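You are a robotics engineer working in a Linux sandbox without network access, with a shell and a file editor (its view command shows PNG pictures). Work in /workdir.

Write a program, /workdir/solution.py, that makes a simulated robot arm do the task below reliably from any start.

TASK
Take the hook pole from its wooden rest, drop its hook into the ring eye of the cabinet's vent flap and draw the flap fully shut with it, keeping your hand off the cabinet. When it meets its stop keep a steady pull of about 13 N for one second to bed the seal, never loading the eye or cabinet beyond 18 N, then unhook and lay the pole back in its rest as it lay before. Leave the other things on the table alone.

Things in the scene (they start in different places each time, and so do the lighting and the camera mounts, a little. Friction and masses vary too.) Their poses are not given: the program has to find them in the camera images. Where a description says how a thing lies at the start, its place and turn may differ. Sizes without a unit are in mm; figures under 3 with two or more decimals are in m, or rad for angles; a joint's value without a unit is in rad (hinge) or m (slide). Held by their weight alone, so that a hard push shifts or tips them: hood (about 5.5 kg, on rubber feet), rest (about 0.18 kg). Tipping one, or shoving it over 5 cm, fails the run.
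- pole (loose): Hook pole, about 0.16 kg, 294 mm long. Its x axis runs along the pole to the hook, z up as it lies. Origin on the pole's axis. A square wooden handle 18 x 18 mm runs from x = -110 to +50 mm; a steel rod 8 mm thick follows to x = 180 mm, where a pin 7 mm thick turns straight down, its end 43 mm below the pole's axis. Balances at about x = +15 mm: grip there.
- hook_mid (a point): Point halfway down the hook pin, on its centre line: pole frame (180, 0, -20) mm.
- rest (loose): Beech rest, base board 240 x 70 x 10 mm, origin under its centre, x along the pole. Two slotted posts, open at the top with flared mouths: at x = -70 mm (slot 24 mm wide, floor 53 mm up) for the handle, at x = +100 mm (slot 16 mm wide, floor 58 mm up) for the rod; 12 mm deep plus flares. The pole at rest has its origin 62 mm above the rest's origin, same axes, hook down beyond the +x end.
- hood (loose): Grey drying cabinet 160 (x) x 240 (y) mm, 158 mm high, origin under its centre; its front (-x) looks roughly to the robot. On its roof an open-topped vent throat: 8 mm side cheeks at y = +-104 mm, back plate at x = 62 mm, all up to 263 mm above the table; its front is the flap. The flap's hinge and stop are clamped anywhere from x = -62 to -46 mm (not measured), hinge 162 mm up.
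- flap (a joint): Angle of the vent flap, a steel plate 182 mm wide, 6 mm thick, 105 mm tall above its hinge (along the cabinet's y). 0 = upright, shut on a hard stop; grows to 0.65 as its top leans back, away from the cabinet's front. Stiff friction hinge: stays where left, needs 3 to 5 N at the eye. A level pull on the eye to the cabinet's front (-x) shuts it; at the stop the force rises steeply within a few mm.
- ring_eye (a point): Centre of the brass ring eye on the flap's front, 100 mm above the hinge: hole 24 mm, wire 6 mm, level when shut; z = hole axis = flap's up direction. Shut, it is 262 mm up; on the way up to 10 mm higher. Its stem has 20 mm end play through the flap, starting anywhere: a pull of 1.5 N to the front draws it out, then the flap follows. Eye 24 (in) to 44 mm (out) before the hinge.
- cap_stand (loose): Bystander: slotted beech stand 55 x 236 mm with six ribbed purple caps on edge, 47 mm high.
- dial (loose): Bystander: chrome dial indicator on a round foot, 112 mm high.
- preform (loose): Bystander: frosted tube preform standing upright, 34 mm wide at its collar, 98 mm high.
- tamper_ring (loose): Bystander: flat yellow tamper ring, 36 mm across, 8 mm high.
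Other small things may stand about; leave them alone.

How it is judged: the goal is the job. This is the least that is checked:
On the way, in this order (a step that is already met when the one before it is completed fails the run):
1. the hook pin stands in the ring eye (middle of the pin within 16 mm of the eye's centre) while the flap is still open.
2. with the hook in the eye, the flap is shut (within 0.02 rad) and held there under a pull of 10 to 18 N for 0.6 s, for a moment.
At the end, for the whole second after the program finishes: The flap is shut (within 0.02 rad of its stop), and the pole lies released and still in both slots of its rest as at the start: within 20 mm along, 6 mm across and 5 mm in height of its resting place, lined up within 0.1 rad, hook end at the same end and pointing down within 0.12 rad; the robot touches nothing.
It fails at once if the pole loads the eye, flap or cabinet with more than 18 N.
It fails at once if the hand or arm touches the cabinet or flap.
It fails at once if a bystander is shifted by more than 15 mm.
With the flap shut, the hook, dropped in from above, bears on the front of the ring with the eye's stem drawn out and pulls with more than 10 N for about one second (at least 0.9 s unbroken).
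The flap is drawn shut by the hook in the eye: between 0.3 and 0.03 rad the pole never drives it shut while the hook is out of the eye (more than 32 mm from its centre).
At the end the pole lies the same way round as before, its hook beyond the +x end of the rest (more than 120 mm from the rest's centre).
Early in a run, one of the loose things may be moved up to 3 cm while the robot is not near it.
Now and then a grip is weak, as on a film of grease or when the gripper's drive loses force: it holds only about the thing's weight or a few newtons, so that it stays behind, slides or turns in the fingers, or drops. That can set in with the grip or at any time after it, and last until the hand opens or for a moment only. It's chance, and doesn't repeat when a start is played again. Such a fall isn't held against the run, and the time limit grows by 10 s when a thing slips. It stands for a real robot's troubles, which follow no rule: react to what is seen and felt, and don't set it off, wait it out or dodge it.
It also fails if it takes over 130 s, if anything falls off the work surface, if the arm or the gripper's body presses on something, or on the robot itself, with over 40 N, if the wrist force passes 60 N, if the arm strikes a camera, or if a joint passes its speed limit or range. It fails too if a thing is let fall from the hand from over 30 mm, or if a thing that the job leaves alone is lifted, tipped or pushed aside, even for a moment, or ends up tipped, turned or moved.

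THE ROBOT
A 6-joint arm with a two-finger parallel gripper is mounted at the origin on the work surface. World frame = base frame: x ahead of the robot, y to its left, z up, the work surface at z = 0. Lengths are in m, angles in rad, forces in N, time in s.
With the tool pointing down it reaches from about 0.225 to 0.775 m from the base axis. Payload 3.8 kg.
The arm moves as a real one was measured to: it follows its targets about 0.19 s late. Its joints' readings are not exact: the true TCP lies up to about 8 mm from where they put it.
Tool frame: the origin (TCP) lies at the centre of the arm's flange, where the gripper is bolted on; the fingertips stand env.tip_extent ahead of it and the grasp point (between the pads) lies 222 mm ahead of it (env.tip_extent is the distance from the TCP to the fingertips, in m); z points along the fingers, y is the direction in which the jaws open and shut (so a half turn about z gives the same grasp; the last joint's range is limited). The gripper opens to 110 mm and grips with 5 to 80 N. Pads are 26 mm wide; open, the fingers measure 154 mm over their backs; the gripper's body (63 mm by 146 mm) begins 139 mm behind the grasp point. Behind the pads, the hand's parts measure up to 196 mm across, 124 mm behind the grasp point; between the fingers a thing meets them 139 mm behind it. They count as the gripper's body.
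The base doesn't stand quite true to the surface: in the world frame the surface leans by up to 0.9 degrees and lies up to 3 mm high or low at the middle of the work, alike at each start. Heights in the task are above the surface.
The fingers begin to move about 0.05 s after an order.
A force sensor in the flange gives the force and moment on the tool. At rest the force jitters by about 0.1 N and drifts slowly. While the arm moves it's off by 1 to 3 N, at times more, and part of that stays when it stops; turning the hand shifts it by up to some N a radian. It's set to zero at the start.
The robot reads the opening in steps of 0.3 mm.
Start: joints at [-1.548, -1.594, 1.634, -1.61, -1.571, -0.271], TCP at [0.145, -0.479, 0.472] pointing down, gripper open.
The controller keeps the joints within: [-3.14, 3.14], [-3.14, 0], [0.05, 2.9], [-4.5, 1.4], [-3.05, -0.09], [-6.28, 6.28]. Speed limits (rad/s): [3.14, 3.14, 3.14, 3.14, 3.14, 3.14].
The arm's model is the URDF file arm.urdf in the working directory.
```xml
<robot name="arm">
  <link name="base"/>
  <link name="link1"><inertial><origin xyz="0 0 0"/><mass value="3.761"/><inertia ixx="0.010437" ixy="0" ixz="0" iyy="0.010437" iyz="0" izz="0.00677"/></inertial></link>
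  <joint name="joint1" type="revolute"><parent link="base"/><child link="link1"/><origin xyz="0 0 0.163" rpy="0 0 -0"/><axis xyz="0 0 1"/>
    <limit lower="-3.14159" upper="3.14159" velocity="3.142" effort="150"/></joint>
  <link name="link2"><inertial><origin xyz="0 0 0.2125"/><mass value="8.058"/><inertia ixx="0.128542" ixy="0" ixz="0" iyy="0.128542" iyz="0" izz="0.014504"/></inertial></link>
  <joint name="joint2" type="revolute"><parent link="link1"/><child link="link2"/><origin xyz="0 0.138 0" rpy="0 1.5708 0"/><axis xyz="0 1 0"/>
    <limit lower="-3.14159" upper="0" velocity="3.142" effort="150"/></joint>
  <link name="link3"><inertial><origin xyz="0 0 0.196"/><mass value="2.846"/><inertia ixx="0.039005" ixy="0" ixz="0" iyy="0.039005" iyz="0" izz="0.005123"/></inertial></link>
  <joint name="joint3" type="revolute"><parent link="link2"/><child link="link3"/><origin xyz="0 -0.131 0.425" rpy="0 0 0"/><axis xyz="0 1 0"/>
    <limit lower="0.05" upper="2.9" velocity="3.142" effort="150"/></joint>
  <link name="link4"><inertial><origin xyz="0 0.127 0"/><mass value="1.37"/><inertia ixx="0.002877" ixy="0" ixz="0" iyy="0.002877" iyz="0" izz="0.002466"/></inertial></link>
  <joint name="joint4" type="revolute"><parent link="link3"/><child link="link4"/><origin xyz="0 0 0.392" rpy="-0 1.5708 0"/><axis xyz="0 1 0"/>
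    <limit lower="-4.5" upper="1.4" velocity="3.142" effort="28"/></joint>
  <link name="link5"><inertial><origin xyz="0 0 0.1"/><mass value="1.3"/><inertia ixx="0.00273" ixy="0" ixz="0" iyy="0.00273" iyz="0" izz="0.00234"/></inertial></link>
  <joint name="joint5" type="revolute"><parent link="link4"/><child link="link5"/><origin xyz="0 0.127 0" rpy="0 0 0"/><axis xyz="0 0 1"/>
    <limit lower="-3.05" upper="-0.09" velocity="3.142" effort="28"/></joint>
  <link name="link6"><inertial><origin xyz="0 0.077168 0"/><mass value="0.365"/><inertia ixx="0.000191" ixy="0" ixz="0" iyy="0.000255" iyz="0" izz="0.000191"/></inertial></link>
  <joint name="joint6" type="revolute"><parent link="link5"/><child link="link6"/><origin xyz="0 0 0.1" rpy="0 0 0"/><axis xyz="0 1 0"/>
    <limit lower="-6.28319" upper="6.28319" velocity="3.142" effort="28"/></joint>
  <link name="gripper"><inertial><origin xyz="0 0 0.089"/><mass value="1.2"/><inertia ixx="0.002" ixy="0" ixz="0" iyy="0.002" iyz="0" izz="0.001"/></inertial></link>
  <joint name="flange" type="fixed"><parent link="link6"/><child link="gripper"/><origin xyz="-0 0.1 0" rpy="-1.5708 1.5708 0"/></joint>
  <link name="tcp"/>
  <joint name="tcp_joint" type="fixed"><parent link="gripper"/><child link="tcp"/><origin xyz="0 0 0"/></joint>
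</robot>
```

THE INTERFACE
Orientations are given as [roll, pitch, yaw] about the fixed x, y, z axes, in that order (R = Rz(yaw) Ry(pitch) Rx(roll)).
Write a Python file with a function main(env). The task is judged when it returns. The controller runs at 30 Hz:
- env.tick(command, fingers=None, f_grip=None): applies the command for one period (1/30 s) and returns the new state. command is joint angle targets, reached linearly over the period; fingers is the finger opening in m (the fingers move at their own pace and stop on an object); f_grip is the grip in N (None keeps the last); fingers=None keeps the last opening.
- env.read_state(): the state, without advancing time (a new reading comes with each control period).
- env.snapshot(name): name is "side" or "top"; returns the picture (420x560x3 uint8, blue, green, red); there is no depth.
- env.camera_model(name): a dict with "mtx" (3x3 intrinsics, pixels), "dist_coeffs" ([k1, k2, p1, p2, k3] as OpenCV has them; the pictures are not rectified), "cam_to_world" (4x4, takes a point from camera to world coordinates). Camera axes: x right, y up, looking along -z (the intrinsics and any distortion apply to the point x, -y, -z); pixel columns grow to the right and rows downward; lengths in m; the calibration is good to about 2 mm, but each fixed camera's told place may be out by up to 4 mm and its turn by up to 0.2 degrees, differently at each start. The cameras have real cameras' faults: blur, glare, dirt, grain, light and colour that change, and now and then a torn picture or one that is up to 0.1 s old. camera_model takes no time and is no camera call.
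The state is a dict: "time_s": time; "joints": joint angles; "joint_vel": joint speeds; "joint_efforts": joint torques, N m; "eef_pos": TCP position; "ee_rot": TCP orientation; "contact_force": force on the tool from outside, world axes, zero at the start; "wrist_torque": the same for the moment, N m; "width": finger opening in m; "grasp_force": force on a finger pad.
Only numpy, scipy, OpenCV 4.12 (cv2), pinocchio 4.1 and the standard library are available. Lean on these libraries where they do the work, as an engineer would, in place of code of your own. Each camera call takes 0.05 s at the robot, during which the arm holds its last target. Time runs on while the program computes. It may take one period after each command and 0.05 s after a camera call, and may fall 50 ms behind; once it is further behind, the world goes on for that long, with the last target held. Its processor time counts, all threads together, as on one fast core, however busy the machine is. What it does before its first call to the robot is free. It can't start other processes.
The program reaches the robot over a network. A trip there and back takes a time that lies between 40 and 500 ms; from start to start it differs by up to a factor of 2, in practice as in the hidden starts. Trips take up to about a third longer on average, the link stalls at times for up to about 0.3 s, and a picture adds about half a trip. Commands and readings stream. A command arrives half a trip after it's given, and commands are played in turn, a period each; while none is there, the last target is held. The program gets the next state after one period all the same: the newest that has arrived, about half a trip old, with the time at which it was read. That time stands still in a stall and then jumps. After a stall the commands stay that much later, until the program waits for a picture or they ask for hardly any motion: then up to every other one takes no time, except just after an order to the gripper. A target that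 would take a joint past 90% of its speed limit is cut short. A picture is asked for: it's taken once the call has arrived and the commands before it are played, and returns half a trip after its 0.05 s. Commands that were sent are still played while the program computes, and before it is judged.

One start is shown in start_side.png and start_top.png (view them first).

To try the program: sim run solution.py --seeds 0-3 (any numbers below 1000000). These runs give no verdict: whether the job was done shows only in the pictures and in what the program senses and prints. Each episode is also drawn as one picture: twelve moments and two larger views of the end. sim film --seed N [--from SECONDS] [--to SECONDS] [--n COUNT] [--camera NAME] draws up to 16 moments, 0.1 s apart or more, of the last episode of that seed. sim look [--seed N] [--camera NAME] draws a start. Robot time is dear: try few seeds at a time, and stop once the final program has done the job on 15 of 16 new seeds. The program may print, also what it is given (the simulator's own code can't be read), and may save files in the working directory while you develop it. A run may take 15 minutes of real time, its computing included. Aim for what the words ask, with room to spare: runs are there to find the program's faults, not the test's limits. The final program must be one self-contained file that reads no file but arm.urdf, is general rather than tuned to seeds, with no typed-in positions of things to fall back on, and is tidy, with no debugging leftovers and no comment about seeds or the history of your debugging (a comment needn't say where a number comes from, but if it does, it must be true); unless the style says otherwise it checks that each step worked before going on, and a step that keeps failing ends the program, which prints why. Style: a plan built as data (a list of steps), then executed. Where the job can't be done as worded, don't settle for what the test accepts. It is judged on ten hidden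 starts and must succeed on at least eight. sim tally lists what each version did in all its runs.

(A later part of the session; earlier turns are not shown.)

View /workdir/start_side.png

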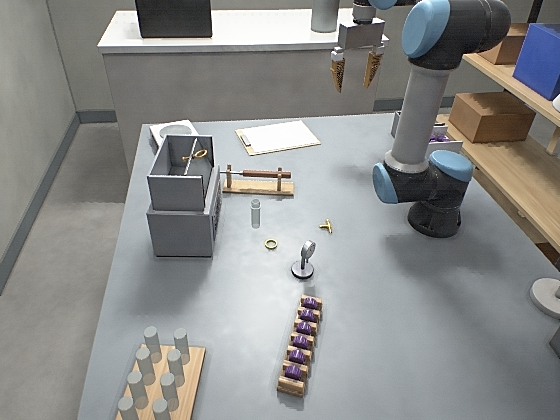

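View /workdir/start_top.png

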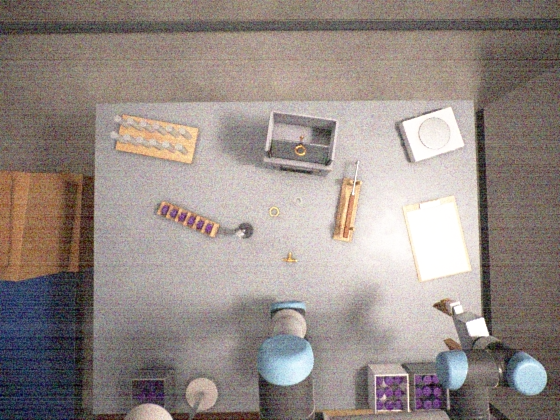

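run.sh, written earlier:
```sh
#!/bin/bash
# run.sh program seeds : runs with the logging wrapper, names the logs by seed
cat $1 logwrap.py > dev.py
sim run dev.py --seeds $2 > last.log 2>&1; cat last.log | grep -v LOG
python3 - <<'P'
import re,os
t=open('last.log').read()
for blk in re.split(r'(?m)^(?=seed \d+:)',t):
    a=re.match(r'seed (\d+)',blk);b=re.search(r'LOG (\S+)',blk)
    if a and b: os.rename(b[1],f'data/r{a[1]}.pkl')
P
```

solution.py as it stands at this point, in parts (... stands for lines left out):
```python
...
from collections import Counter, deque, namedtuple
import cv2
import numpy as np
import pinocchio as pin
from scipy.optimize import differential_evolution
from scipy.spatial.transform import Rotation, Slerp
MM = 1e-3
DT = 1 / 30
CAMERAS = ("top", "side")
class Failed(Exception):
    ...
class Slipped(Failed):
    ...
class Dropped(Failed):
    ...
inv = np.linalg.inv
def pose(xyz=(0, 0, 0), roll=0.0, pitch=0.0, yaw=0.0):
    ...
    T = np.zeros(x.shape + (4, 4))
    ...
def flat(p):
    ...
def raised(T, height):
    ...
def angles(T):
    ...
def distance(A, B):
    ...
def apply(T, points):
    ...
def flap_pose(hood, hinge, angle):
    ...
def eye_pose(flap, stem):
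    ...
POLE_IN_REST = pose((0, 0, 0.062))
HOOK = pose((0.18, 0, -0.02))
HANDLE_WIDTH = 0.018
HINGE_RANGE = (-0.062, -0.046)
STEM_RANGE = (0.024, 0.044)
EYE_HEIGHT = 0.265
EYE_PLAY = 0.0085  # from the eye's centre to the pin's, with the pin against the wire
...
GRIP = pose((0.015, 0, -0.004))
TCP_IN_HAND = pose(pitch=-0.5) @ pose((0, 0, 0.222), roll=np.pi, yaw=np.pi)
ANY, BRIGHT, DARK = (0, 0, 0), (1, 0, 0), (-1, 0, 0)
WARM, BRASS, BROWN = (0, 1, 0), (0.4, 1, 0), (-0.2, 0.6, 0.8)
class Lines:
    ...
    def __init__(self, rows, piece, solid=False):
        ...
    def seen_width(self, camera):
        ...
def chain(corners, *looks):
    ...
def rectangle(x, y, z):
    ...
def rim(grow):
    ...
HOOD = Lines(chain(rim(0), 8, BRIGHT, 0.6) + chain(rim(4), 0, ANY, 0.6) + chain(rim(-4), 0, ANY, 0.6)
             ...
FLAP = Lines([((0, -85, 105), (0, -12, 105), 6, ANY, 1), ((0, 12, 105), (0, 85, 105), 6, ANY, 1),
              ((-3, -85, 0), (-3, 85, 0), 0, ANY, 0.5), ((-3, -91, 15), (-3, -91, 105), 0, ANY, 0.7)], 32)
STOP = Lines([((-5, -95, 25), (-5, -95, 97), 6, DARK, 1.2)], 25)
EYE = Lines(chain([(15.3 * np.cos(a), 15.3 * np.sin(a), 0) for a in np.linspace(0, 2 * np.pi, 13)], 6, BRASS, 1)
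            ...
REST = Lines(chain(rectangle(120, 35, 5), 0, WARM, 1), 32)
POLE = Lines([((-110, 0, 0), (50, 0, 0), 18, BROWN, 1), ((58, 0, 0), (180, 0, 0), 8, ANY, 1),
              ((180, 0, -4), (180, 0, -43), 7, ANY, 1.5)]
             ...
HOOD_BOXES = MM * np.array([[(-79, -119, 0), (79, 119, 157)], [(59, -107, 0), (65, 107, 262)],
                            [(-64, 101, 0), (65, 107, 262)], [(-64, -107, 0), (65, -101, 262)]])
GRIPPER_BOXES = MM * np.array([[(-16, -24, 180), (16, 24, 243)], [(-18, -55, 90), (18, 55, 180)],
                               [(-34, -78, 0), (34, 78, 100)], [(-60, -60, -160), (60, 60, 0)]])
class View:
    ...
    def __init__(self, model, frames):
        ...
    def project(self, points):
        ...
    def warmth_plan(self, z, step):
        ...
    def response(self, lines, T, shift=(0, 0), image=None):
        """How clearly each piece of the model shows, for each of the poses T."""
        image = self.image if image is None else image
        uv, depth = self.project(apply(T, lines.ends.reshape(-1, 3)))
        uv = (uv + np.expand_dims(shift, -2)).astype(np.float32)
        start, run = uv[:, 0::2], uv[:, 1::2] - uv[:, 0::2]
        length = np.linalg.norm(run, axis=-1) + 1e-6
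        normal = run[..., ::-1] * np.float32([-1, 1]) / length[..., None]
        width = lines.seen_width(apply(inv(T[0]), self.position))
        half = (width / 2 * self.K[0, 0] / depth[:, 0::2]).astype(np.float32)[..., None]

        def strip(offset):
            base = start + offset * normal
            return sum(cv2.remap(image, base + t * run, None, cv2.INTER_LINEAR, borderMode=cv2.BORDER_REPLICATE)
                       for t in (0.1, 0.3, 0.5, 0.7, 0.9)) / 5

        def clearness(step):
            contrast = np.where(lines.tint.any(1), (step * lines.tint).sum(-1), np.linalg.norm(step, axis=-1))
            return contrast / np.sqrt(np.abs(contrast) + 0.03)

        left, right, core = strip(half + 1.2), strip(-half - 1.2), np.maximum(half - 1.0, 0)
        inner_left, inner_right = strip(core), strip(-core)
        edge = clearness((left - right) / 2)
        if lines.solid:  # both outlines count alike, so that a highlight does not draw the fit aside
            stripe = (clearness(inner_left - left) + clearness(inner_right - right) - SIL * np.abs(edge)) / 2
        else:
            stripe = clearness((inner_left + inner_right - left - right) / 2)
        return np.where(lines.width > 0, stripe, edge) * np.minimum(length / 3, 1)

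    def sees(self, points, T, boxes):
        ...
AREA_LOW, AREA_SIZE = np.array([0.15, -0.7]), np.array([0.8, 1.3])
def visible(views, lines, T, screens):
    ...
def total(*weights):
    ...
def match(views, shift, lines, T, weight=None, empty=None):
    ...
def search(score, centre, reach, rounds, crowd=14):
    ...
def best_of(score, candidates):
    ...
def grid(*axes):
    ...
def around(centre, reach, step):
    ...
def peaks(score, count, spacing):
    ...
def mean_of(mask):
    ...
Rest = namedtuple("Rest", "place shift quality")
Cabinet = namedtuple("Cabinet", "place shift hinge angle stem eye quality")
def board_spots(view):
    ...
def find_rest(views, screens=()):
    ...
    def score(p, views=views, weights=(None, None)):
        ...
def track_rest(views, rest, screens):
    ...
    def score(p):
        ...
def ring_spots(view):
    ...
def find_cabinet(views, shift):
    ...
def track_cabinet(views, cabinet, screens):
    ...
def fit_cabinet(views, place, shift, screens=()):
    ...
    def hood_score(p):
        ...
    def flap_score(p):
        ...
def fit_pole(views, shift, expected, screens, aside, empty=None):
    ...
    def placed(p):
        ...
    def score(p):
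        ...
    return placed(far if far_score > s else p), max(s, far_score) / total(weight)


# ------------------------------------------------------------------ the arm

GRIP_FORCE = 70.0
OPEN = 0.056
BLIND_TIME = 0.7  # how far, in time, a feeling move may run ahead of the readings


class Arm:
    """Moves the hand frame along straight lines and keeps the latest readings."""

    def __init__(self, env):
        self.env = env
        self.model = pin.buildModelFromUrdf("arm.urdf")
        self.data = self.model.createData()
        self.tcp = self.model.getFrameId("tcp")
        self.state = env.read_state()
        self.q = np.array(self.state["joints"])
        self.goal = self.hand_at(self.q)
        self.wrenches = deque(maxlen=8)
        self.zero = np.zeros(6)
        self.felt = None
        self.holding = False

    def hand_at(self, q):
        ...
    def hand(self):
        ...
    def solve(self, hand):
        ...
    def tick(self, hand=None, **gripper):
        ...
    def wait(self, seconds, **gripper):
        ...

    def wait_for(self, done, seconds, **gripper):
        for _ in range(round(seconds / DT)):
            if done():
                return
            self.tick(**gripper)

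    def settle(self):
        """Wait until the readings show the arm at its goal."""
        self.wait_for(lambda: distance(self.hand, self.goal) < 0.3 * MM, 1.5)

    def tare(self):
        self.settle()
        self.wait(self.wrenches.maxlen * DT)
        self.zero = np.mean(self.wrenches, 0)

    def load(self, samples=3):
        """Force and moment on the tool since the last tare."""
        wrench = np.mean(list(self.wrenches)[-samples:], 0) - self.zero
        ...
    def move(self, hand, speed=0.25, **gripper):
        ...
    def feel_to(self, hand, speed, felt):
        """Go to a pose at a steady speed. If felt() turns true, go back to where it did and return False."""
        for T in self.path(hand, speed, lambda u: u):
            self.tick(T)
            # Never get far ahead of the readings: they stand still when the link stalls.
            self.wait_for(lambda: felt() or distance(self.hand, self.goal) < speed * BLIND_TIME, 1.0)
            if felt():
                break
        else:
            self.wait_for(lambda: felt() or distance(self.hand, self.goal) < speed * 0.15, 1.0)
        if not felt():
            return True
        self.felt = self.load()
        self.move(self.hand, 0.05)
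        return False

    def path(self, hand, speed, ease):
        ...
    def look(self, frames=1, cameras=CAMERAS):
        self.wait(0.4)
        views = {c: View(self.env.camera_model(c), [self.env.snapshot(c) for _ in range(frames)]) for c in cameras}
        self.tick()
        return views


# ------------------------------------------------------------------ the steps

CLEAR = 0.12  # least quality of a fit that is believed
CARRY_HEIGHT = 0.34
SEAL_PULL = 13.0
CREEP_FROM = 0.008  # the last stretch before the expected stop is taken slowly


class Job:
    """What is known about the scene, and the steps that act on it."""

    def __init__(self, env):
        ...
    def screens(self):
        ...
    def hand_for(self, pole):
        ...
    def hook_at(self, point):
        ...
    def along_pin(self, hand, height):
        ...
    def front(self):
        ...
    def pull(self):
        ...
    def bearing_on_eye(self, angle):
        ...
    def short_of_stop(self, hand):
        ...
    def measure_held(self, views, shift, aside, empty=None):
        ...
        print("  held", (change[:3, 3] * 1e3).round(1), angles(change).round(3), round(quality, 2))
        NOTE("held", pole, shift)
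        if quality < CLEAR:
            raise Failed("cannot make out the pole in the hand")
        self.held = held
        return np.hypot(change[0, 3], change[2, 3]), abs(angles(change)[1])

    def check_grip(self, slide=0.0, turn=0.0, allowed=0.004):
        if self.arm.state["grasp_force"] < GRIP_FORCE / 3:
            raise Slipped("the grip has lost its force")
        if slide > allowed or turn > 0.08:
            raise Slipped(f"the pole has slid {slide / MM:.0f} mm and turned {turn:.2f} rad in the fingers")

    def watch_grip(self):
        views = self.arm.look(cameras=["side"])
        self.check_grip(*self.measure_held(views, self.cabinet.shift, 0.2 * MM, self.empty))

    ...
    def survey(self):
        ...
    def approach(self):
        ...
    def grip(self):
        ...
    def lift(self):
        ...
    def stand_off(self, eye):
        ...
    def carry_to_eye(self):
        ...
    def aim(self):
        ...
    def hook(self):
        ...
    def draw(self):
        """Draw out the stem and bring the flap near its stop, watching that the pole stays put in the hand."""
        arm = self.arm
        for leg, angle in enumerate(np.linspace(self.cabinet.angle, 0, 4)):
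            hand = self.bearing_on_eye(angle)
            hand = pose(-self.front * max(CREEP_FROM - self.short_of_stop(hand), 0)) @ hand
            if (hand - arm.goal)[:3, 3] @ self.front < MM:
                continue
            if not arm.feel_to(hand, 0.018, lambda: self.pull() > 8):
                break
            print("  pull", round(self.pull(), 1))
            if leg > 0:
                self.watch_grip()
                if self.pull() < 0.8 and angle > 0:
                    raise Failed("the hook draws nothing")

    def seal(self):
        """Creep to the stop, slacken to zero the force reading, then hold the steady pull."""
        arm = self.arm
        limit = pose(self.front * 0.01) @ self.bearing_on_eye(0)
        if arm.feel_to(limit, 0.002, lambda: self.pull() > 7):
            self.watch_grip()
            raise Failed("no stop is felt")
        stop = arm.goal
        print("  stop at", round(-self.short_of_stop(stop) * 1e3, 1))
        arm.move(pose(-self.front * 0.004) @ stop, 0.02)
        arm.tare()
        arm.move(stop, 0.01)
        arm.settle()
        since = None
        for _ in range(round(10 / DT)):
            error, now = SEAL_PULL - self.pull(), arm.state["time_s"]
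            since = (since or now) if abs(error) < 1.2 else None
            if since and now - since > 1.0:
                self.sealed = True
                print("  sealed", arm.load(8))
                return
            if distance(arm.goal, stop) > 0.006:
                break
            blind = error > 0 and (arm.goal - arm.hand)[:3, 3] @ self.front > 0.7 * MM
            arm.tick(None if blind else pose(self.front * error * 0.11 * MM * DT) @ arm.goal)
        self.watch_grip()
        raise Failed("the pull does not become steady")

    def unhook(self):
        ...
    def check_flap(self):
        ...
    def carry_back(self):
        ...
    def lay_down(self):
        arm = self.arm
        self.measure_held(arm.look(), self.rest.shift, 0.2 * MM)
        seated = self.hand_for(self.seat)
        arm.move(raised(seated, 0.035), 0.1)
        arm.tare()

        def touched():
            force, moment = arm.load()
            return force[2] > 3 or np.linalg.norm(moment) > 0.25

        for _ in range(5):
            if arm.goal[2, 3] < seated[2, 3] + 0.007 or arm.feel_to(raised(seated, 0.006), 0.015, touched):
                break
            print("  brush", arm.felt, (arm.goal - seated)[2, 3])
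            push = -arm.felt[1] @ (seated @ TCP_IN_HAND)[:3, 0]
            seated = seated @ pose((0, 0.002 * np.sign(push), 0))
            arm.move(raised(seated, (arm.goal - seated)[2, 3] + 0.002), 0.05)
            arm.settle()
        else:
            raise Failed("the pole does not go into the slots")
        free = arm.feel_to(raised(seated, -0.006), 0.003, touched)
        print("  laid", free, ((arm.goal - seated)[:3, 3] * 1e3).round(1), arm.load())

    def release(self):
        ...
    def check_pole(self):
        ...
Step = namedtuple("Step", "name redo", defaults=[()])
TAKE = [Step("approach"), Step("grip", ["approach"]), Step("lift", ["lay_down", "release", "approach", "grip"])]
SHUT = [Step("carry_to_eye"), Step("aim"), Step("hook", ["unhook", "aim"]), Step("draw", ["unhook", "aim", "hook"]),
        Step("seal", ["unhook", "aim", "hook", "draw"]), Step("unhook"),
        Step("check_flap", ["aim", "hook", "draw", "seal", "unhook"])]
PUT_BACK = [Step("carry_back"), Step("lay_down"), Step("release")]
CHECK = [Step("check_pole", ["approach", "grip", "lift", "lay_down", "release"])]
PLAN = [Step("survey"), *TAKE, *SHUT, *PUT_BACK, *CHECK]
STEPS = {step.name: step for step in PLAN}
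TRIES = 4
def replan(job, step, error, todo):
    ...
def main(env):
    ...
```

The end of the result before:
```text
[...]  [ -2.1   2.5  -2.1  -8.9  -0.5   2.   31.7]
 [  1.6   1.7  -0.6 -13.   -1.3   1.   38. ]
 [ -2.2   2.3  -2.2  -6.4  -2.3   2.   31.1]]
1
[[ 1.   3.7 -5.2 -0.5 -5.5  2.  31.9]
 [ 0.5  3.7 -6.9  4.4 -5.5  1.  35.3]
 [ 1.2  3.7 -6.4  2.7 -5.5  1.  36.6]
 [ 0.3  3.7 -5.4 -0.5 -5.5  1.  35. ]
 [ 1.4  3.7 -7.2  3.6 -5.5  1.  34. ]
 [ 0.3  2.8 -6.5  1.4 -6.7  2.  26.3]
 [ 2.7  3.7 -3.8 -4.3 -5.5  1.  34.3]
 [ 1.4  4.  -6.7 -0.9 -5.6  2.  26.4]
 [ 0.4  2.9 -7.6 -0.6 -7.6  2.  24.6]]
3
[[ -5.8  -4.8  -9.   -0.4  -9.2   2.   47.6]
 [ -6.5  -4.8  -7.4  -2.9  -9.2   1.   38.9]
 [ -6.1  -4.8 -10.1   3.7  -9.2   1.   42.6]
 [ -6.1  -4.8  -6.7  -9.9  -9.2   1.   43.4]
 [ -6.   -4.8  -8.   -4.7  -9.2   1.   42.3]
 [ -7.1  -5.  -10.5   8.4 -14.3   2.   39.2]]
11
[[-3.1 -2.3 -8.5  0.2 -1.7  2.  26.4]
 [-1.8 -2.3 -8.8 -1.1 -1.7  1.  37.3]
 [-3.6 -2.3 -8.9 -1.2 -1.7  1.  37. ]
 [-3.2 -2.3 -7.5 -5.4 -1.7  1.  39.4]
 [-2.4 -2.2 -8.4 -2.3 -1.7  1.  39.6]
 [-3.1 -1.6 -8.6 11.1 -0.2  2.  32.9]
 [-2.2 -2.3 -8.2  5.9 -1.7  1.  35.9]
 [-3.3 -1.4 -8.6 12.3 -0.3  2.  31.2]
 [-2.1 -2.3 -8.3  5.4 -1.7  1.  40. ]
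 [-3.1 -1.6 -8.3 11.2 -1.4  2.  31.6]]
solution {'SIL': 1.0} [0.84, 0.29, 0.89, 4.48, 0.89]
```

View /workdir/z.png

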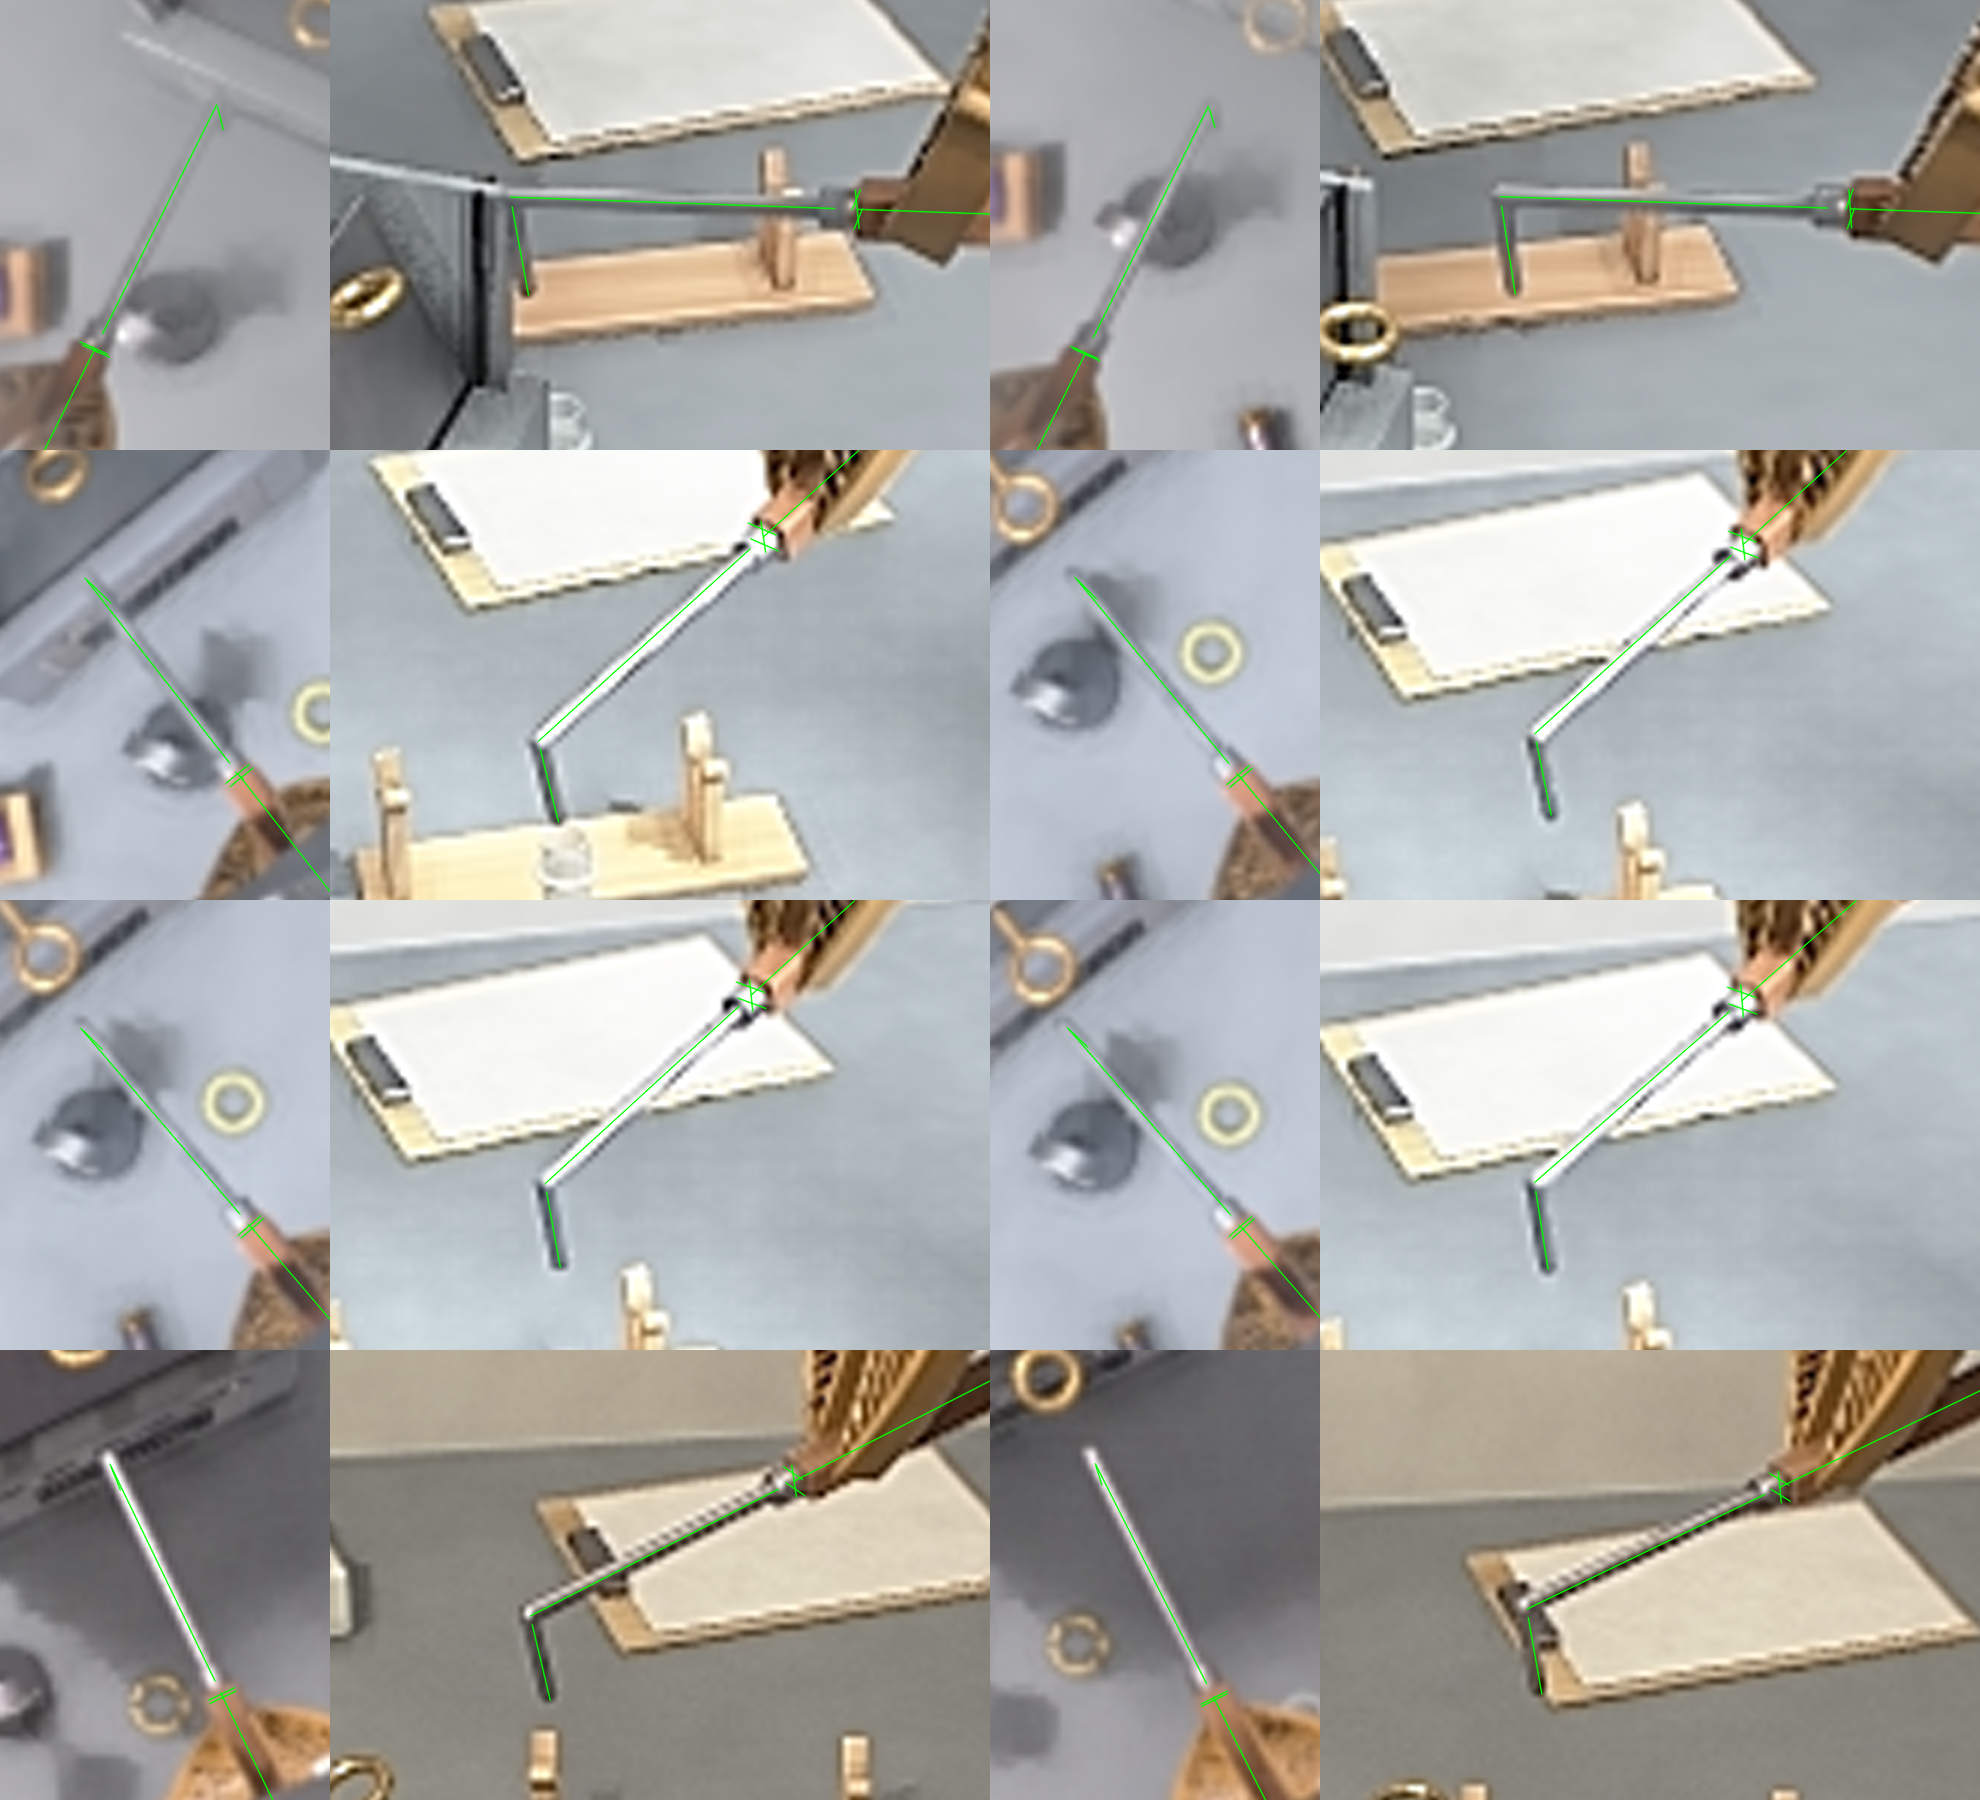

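```bash
cd /workdir; python3 - <<'E'
s=open('solution.py').read()
def rep(a,b):
    global s
    assert s.count(a)==1,(s.count(a),a); s=s.replace(a,b)
rep("\nSIL=1.0","");rep("SIL * np.abs","np.abs")
rep("BLIND_TIME = 0.7 ","GIVE = 0.06 * MM  # how far the joints yield, per newton on the tool\nBLIND_TIME = 0.6 ")
rep('''    def settle(self):
        """Wait until the readings show the arm at its goal."""
        self.wait_for(lambda: distance(self.hand, self.goal) < 0.3 * MM, 1.5)

    def tare(self):
        self.settle()
''','''    def lag(self):
        """How far the latest reading is behind the goal, apart from what the load explains."""
        return distance(self.hand, self.goal) - GIVE * np.linalg.norm(self.load()[0])

    def settle(self):
        self.wait_for(lambda: self.lag() < 0.3 * MM, 1.5)

    def tare(self):
        self.settle()
''')
rep("self.wrenches = deque(maxlen=8)","self.wrenches = deque([np.zeros(6)], maxlen=8)")
rep("distance(self.hand, self.goal) < speed * BLIND_TIME","self.lag() < speed * BLIND_TIME")
rep("distance(self.hand, self.goal) < speed * 0.15","self.lag() < speed * 0.15")
rep('''        self.wait(0.4)
        views''','''        self.wait(0.4 if self.lag() > 3 * MM else 0.15)
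        views''')
rep('''        views = self.arm.look(cameras=["side"])
        self.check_grip(*self.measure_held(views, self.cabinet.shift, 0.2 * MM, self.empty))
''','''        held, views = self.held, self.arm.look(cameras=["side"])
        self.check_grip(*self.measure_held(views, self.cabinet.shift, 0.2 * MM, self.empty))
        self.held = held
''')
rep("allowed=0.004","allowed=0.005")
rep('''        for leg, angle in enumerate(np.linspace(self.cabinet.angle, 0, 4)):''','''        for leg, angle in enumerate(self.cabinet.angle * np.array([1, 0.6, 0])):''')
rep("CREEP_FROM = 0.008","CREEP_FROM = 0.007")
rep("arm.move(stop, 0.01)","arm.move(pose(self.front * 0.7 * MM) @ stop, 0.01)")
rep('''        since = None
        for _ in range(round(10 / DT)):
            error, now = SEAL_PULL - self.pull(), arm.state["time_s"]
''','''        since = now = None
        for _ in range(round(10 / DT)):
            stale = arm.state["time_s"] == now
            error, now = SEAL_PULL - self.pull(), arm.state["time_s"]
''')
rep('''            blind = error > 0 and (arm.goal - arm.hand)[:3, 3] @ self.front > 0.7 * MM
            arm.tick(None if blind else''','''            arm.tick(None if stale else''')
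rep("abs(error) < 1.2","abs(error) < 1.0")
rep('''arm.move(raised(seated, 0.035), 0.1)''','''arm.move(raised(seated, 0.03), 0.1)''')
rep('''seated[2, 3] + 0.007 or arm.feel_to(raised(seated, 0.006), 0.015, touched)''','''seated[2, 3] + 0.006 or arm.feel_to(raised(seated, 0.005), 0.018, touched)''')
open('solution.py','w').write(s)
E
./run.sh solution.py 20-25
```

```text
seed 20: ran (61.78 s, 4.08 s of it while the program computed)
  peaks (forces smoothed over 0.04 s; joint_speed as a share of its limit): {'wrist_N': 13.99, 'joint_speed': 0.28}
  printed:
      0.0 s  survey
       [ 0.44  -0.194 -0.029] [-0.794  0.387] 0.26 [ 0.63   0.063  0.155 -1.76   0.183 -0.055  0.351  0.024] 0.35
      1.9 s  approach
       [ 0.44  -0.194 -0.029] 0.25 [ 0.1  0.3 -1.8] [-0.    0.01  0.  ] 0.31
      6.3 s  grip
      touch 0.065 6.3 0.12
     11.2 s  lift
      held [-1.1  0.  -1.2] [ 0.     0.006 -0.   ] 0.31
     13.6 s  carry_to_eye
     15.9 s  aim
       [ 0.629  0.04   0.155 -1.793  0.363 -0.055  0.349  0.024] 0.34 [ -1.3 -23.4   0.8]
      held [-4.2  3.2 -3.5] [-0.    -0.013 -0.007] 0.4
     18.2 s  hook
     25.6 s  draw
      pull 1.9
      pull 3.6
      held [ 0.2 -0.   0.4] [ 0.    -0.001  0.   ] 0.42
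      pull 3.8
      held [ 0.   0.  -0.4] [ 0.    -0.012  0.   ] 0.43
     32.1 s  seal
      stop at 2.0
      sealed (array([12.39 ,  2.098, -2.929]), array([ 0.455, -3.026, -0.025]))
     42.6 s  unhook
     45.2 s  check_flap
       [ 0.629  0.039  0.154 -1.541  0.491 -0.061  0.048  0.044] 0.29
     46.6 s  carry_back
     48.9 s  lay_down
      held [-1.1  0.  -3.2] [-0.    -0.003  0.   ] 0.3
      laid False [ 0.  -0.  -1.7] (array([-1.555,  0.786,  7.047]), array([ 0.136, -0.669,  0.082]))
     57.0 s  release
     58.8 s  check_pole
      end [ 1.6 -0.6 -0.8] [0.    0.005 0.   ] 0.3
    Done: the flap is shut and the pole is back in its rest.
seed 21: ran (69.33 s, 4.22 s of it while the program computed)
  peaks (forces smoothed over 0.04 s; joint_speed as a share of its limit): {'wrist_N': 14.12, 'joint_speed': 0.34}
  printed:
      0.0 s  survey
       [ 0.465 -0.248 -0.198] [1.632 1.312] 0.28 [ 0.669  0.141 -0.225  2.57  -0.322 -0.054  0.446  0.041] 0.36
      2.5 s  approach
       [ 0.465 -0.248 -0.198] 0.28 [ 1.5 -0.4  0.4] [-0.     0.013  0.   ] 0.32
      7.3 s  grip
      touch -0.077 -2.5 0.25
     13.2 s  lift
      held [-1.9 -0.  -5.8] [-0.    -0.012 -0.   ] 0.33
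     16.0 s  carry_to_eye
     19.4 s  aim
       [ 0.685  0.116 -0.226  2.553 -0.27  -0.054  0.45   0.041] 0.36 [ 16.2 -25.1   0.1]
      held [-1.1  3.4 -2.3] [ 0.    -0.01  -0.002] 0.38
     22.4 s  hook
     30.5 s  draw
      pull 1.9
      pull 4.2
      held [4.7 0.  0.8] [-0.     0.003  0.   ] 0.34
      pull 4.0
      held [ 0.7 -0.   0.5] [ 0.    -0.013 -0.   ] 0.41
     37.4 s  seal
      stop at -1.6
      sealed (array([12.57 , -2.203, -4.958]), array([-0.501, -3.428,  0.179]))
     47.0 s  unhook
     49.6 s  check_flap
       [ 0.685  0.116 -0.224  2.433 -0.245 -0.052  0.     0.043] 0.34
     51.2 s  carry_back
     54.5 s  lay_down
      held [-0.3  0.  -0.7] [-0.    -0.001 -0.   ] 0.35
      laid False [ 0.1 -0.  -3.3] (array([-1.872,  0.959,  7.139]), array([ 0.067, -0.59 ,  0.082]))
     64.2 s  release
     65.9 s  check_pole
      end [ 1.4 -0.2 -0.6] [-0.     0.004  0.   ] 0.35
    Done: the flap is shut and the pole is back in its rest.
seed 22: ran (62.16 s, 4.25 s of it while the program computed)
  peaks (forces smoothed over 0.04 s; joint_speed as a share of its limit): {'wrist_N': 13.93, 'joint_speed': 0.3}
  printed:
      0.0 s  survey
       [ 0.403 -0.39  -0.033] [0.898 1.576] 0.3 [ 0.66  -0.03  -0.15  -0.084  0.571 -0.057  0.529  0.04 ] 0.32
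      2.0 s  approach
       [ 0.403 -0.39  -0.033] 0.25 [-0.1 -0.2  0.6] [ 0.  0. -0.] 0.36
      6.9 s  grip
      touch 0.098 3.2 0.3
     12.2 s  lift
      held [-0.9 -0.   0. ] [-0.    -0.004 -0.   ] 0.35
     14.6 s  carry_to_eye
     17.6 s  aim
       [ 0.678 -0.041 -0.145 -0.115  0.599 -0.057  0.533  0.041] 0.32 [ 17.7 -10.4   0.4]
      held [-0.8  1.1 -5.9] [-0.    -0.001 -0.006] 0.5
     20.2 s  hook
     27.7 s  draw
      pull 0.3
      pull 4.1
      held [-0.1 -0.   0.3] [-0.    -0.001 -0.   ] 0.39
      pull 3.9
      held [-0.5 -0.   0.4] [ 0.    -0.007 -0.   ] 0.38
     34.5 s  seal
      stop at -0.6
      sealed (array([12.973, -1.671, -4.527]), array([-0.384, -3.369,  0.099]))
     43.6 s  unhook
     46.2 s  check_flap
       [ 0.679 -0.041 -0.147  0.223  0.515 -0.056  0.003  0.044] 0.36
     47.6 s  carry_back
     50.6 s  lay_down
      held [3.2 0.  1.2] [-0.    -0.015 -0.   ] 0.33
      laid False [-0.   0.   2.6] (array([-0.28 ,  0.645,  2.559]), array([ 0.056, -0.464,  0.058]))
     57.4 s  release
     59.0 s  check_pole
      end [-2.  -1.  -0.7] [-0.     0.002 -0.   ] 0.35
    Done: the flap is shut and the pole is back in its rest.
seed 23: ran (66.85 s, 4.25 s of it while the program computed)
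  peaks (forces smoothed over 0.04 s; joint_speed as a share of its limit): {'wrist_N': 15.5, 'joint_speed': 0.37}
  printed:
      0.0 s  survey
       [ 0.39  -0.331 -0.114] [-0.431  1.327] 0.3 [ 0.713  0.011 -0.26   0.175  0.661 -0.053  0.397  0.039] 0.35
      2.4 s  approach
       [ 0.39  -0.331 -0.114] 0.29 [-0.3 -0.5  0.2] [ 0.     0.008 -0.   ] 0.35
      7.5 s  grip
      touch 0.116 4.2 0.26
     13.0 s  lift
      held [-0.2 -0.   0.1] [ 0.     0.003 -0.   ] 0.34
     15.7 s  carry_to_eye
     18.8 s  aim
       [ 0.724 -0.01  -0.258  0.012  0.682 -0.053  0.402  0.039] 0.34 [ 10.7 -21.4  -0.2]
      held [ 1.   0.5 -5.2] [ 0.    -0.005 -0.003] 0.49
     21.7 s  hook
     29.4 s  draw
      pull 1.7
      pull 3.6
      held [ 0.8 -0.   3.2] [ 0. -0. -0.] 0.33
      pull 3.6
      held [ 1.2 -0.  -0. ] [ 0.    -0.003  0.   ] 0.37
     36.0 s  seal
      stop at -0.2
      sealed (array([12.588, -2.986, -4.213]), array([-0.568, -3.369,  0.239]))
     46.1 s  unhook
     48.7 s  check_flap
       [ 0.723 -0.01  -0.263 -0.021  0.89  -0.057  0.05   0.043] 0.33
     50.4 s  carry_back
     53.4 s  lay_down
      held [ 0.2 -0.  -0.5] [-0.    -0.003  0.   ] 0.36
      laid False [ 0.  -0.  -0.4] (array([-1.297,  1.259,  8.395]), array([ 0.247, -0.743,  0.194]))
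     61.7 s  release
     63.4 s  check_pole
      end [-0.1 -2.5 -1.2] [-0.     0.006 -0.   ] 0.35
    Done: the flap is shut and the pole is back in its rest.
seed 24: ran (110.32 s, 6.16 s of it while the program computed)
  peaks (forces smoothed over 0.04 s; joint_speed as a share of its limit): {'wrist_N': 13.8, 'joint_speed': 0.28}
  printed:
      0.0 s  survey
       [ 0.386 -0.31   0.017] [-1.938 -1.138] 0.32 [ 0.722  0.011  0.279 -2.583 -2.326 -0.053  0.517  0.031] 0.31
      1.9 s  approach
       [ 0.386 -0.31   0.017] 0.26 [-0.3  0.3 -0.2] [ 0.   -0.01  0.  ] 0.38
      6.5 s  grip
      touch -0.083 -4.3 0.28
     11.8 s  lift
      held [-0.3  0.   0.5] [ 0.    -0.011  0.   ] 0.33
     14.2 s  carry_to_eye
     16.7 s  aim
       [ 0.712 -0.017  0.28  -2.534 -2.073 -0.054  0.519  0.031] 0.29 [ -9.6 -28.1   0.5]
      held [-0.   0.6 -5.9] [ 0.    -0.01  -0.006] 0.46
     19.0 s  hook
     26.4 s  draw
      pull 1.6
      pull 4.5
      held [ 0.2 -0.  -0.3] [-0.     0.012  0.   ] 0.38
      pull 4.0
      held [ 0.6 -0.  -0.4] [-0.    -0.001  0.   ] 0.39
     33.7 s  seal
      held [10.1  0.  -3.5] [ 0.    -0.006  0.   ] 0.38
             failed: the pole has slid 11 mm and turned 0.01 rad in the fingers
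     43.6 s  unhook
     46.4 s  carry_back
     48.3 s  lay_down
      held [10.2 -0.  -5.6] [ 0.    -0.007 -0.   ] 0.35
      laid False [ 0.  -0.  -2.2] (array([-1.485,  0.864,  6.066]), array([ 0.396, -0.615,  0.184]))
     57.0 s  release
     58.7 s  approach
       [ 0.386 -0.31   0.017] 0.26 [-0.2 -0.  -0.2] [-0.    -0.016 -0.   ] 0.37
     60.2 s  grip
      touch -0.101 -3.9 0.23
     65.4 s  lift
      held [-0.5 -0.  -2.8] [-0.     0.009  0.   ] 0.33
     67.8 s  carry_to_eye
     70.2 s  aim
       [ 0.713 -0.017  0.281 -2.34  -2.226 -0.05  -0.026  0.043] 0.28 [-61.8 -17.5  -3.3]
      held [ 0.4  1.6 -2.4] [ 0.    -0.02  -0.002] 0.41
     72.3 s  hook
     79.2 s  draw
     79.2 s  seal
      stop at 3.5
      sealed (array([12.328,  2.947, -4.273]), array([ 0.71 , -3.21 , -0.098]))
     90.8 s  unhook
     93.4 s  check_flap
       [ 0.713 -0.017  0.282 -2.335 -2.119 -0.05  -0.026  0.043] 0.31
     94.7 s  carry_back
     96.9 s  lay_down
      held [ 0.9 -0.  -0. ] [-0.    -0.006 -0.   ] 0.37
      laid False [ 0.   0.  -2.9] (array([-1.251,  1.334,  6.933]), array([ 0.32 , -0.595,  0.173]))
    105.6 s  release
    107.3 s  check_pole
      end [-0.2  1.1  0.4] [ 0.    -0.013 -0.   ] 0.39
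    Done: the flap is shut and the pole is back in its rest.
seed 25: ran (67.83 s, 4.08 s of it while the program computed)
  peaks (forces smoothed over 0.04 s; joint_speed as a share of its limit): {'wrist_N': 14.69, 'joint_speed': 0.27}
  printed:
      0.0 s  survey
       [ 0.386 -0.401  0.042] [-0.007  1.46 ] 0.28 [ 0.603  0.049  0.261 -1.181  0.646 -0.062  0.54   0.026] 0.31
      2.1 s  approach
       [ 0.386 -0.401  0.042] 0.24 [0.5 0.1 0.6] [0.    0.002 0.   ] 0.33
      6.9 s  grip
      touch -0.005 -0.6 0.0
     12.8 s  lift
      held [ 0.5 -0.   0.9] [-0.    -0.001 -0.   ] 0.35
     15.3 s  carry_to_eye
     18.3 s  aim
       [ 0.618  0.036  0.26  -1.206  0.705 -0.061  0.536  0.025] 0.33 [ 16.2 -12.6   0.1]
      held [-4.2 -2.5 -8.7] [-0.     0.002 -0.006] 0.5
     20.8 s  hook
     28.4 s  draw
      pull 2.0
      pull 4.3
      held [-2.   0.  -0.2] [ 0.   -0.01 -0.  ] 0.37
      pull 4.0
      held [-0.1 -0.  -1.1] [ 0.    -0.006  0.   ] 0.4
     36.4 s  seal
      stop at 3.2
      sealed (array([12.624,  2.53 , -4.919]), array([ 0.418, -3.346, -0.293]))
     48.0 s  unhook
     50.6 s  check_flap
       [ 0.618  0.036  0.265 -1.314  0.623 -0.058 -0.028  0.043] 0.28
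     52.1 s  carry_back
     54.9 s  lay_down
      held [-0.8 -0.  -1.3] [-0.    -0.003  0.   ] 0.35
      laid False [ 0.   0.  -0.5] (array([-1.601,  1.054,  5.513]), array([ 0.232, -0.722,  0.122]))
     63.0 s  release
     64.7 s  check_pole
      end [-0.6 -0.3  0.7] [-0.    -0.002 -0.   ] 0.35
    Done: the flap is shut and the pole is back in its rest.
seed 20 drawn, picture: /workdir/pics/film_28_20.png
seed 21 drawn, picture: /workdir/pics/film_28_21.png
seed 22 drawn, picture: /workdir/pics/film_28_22.png
seed 23 drawn, picture: /workdir/pics/film_28_23.png
seed 24 drawn, picture: /workdir/pics/film_28_24.png
seed 25 drawn, picture: /workdir/pics/film_28_25.png
6 run
```

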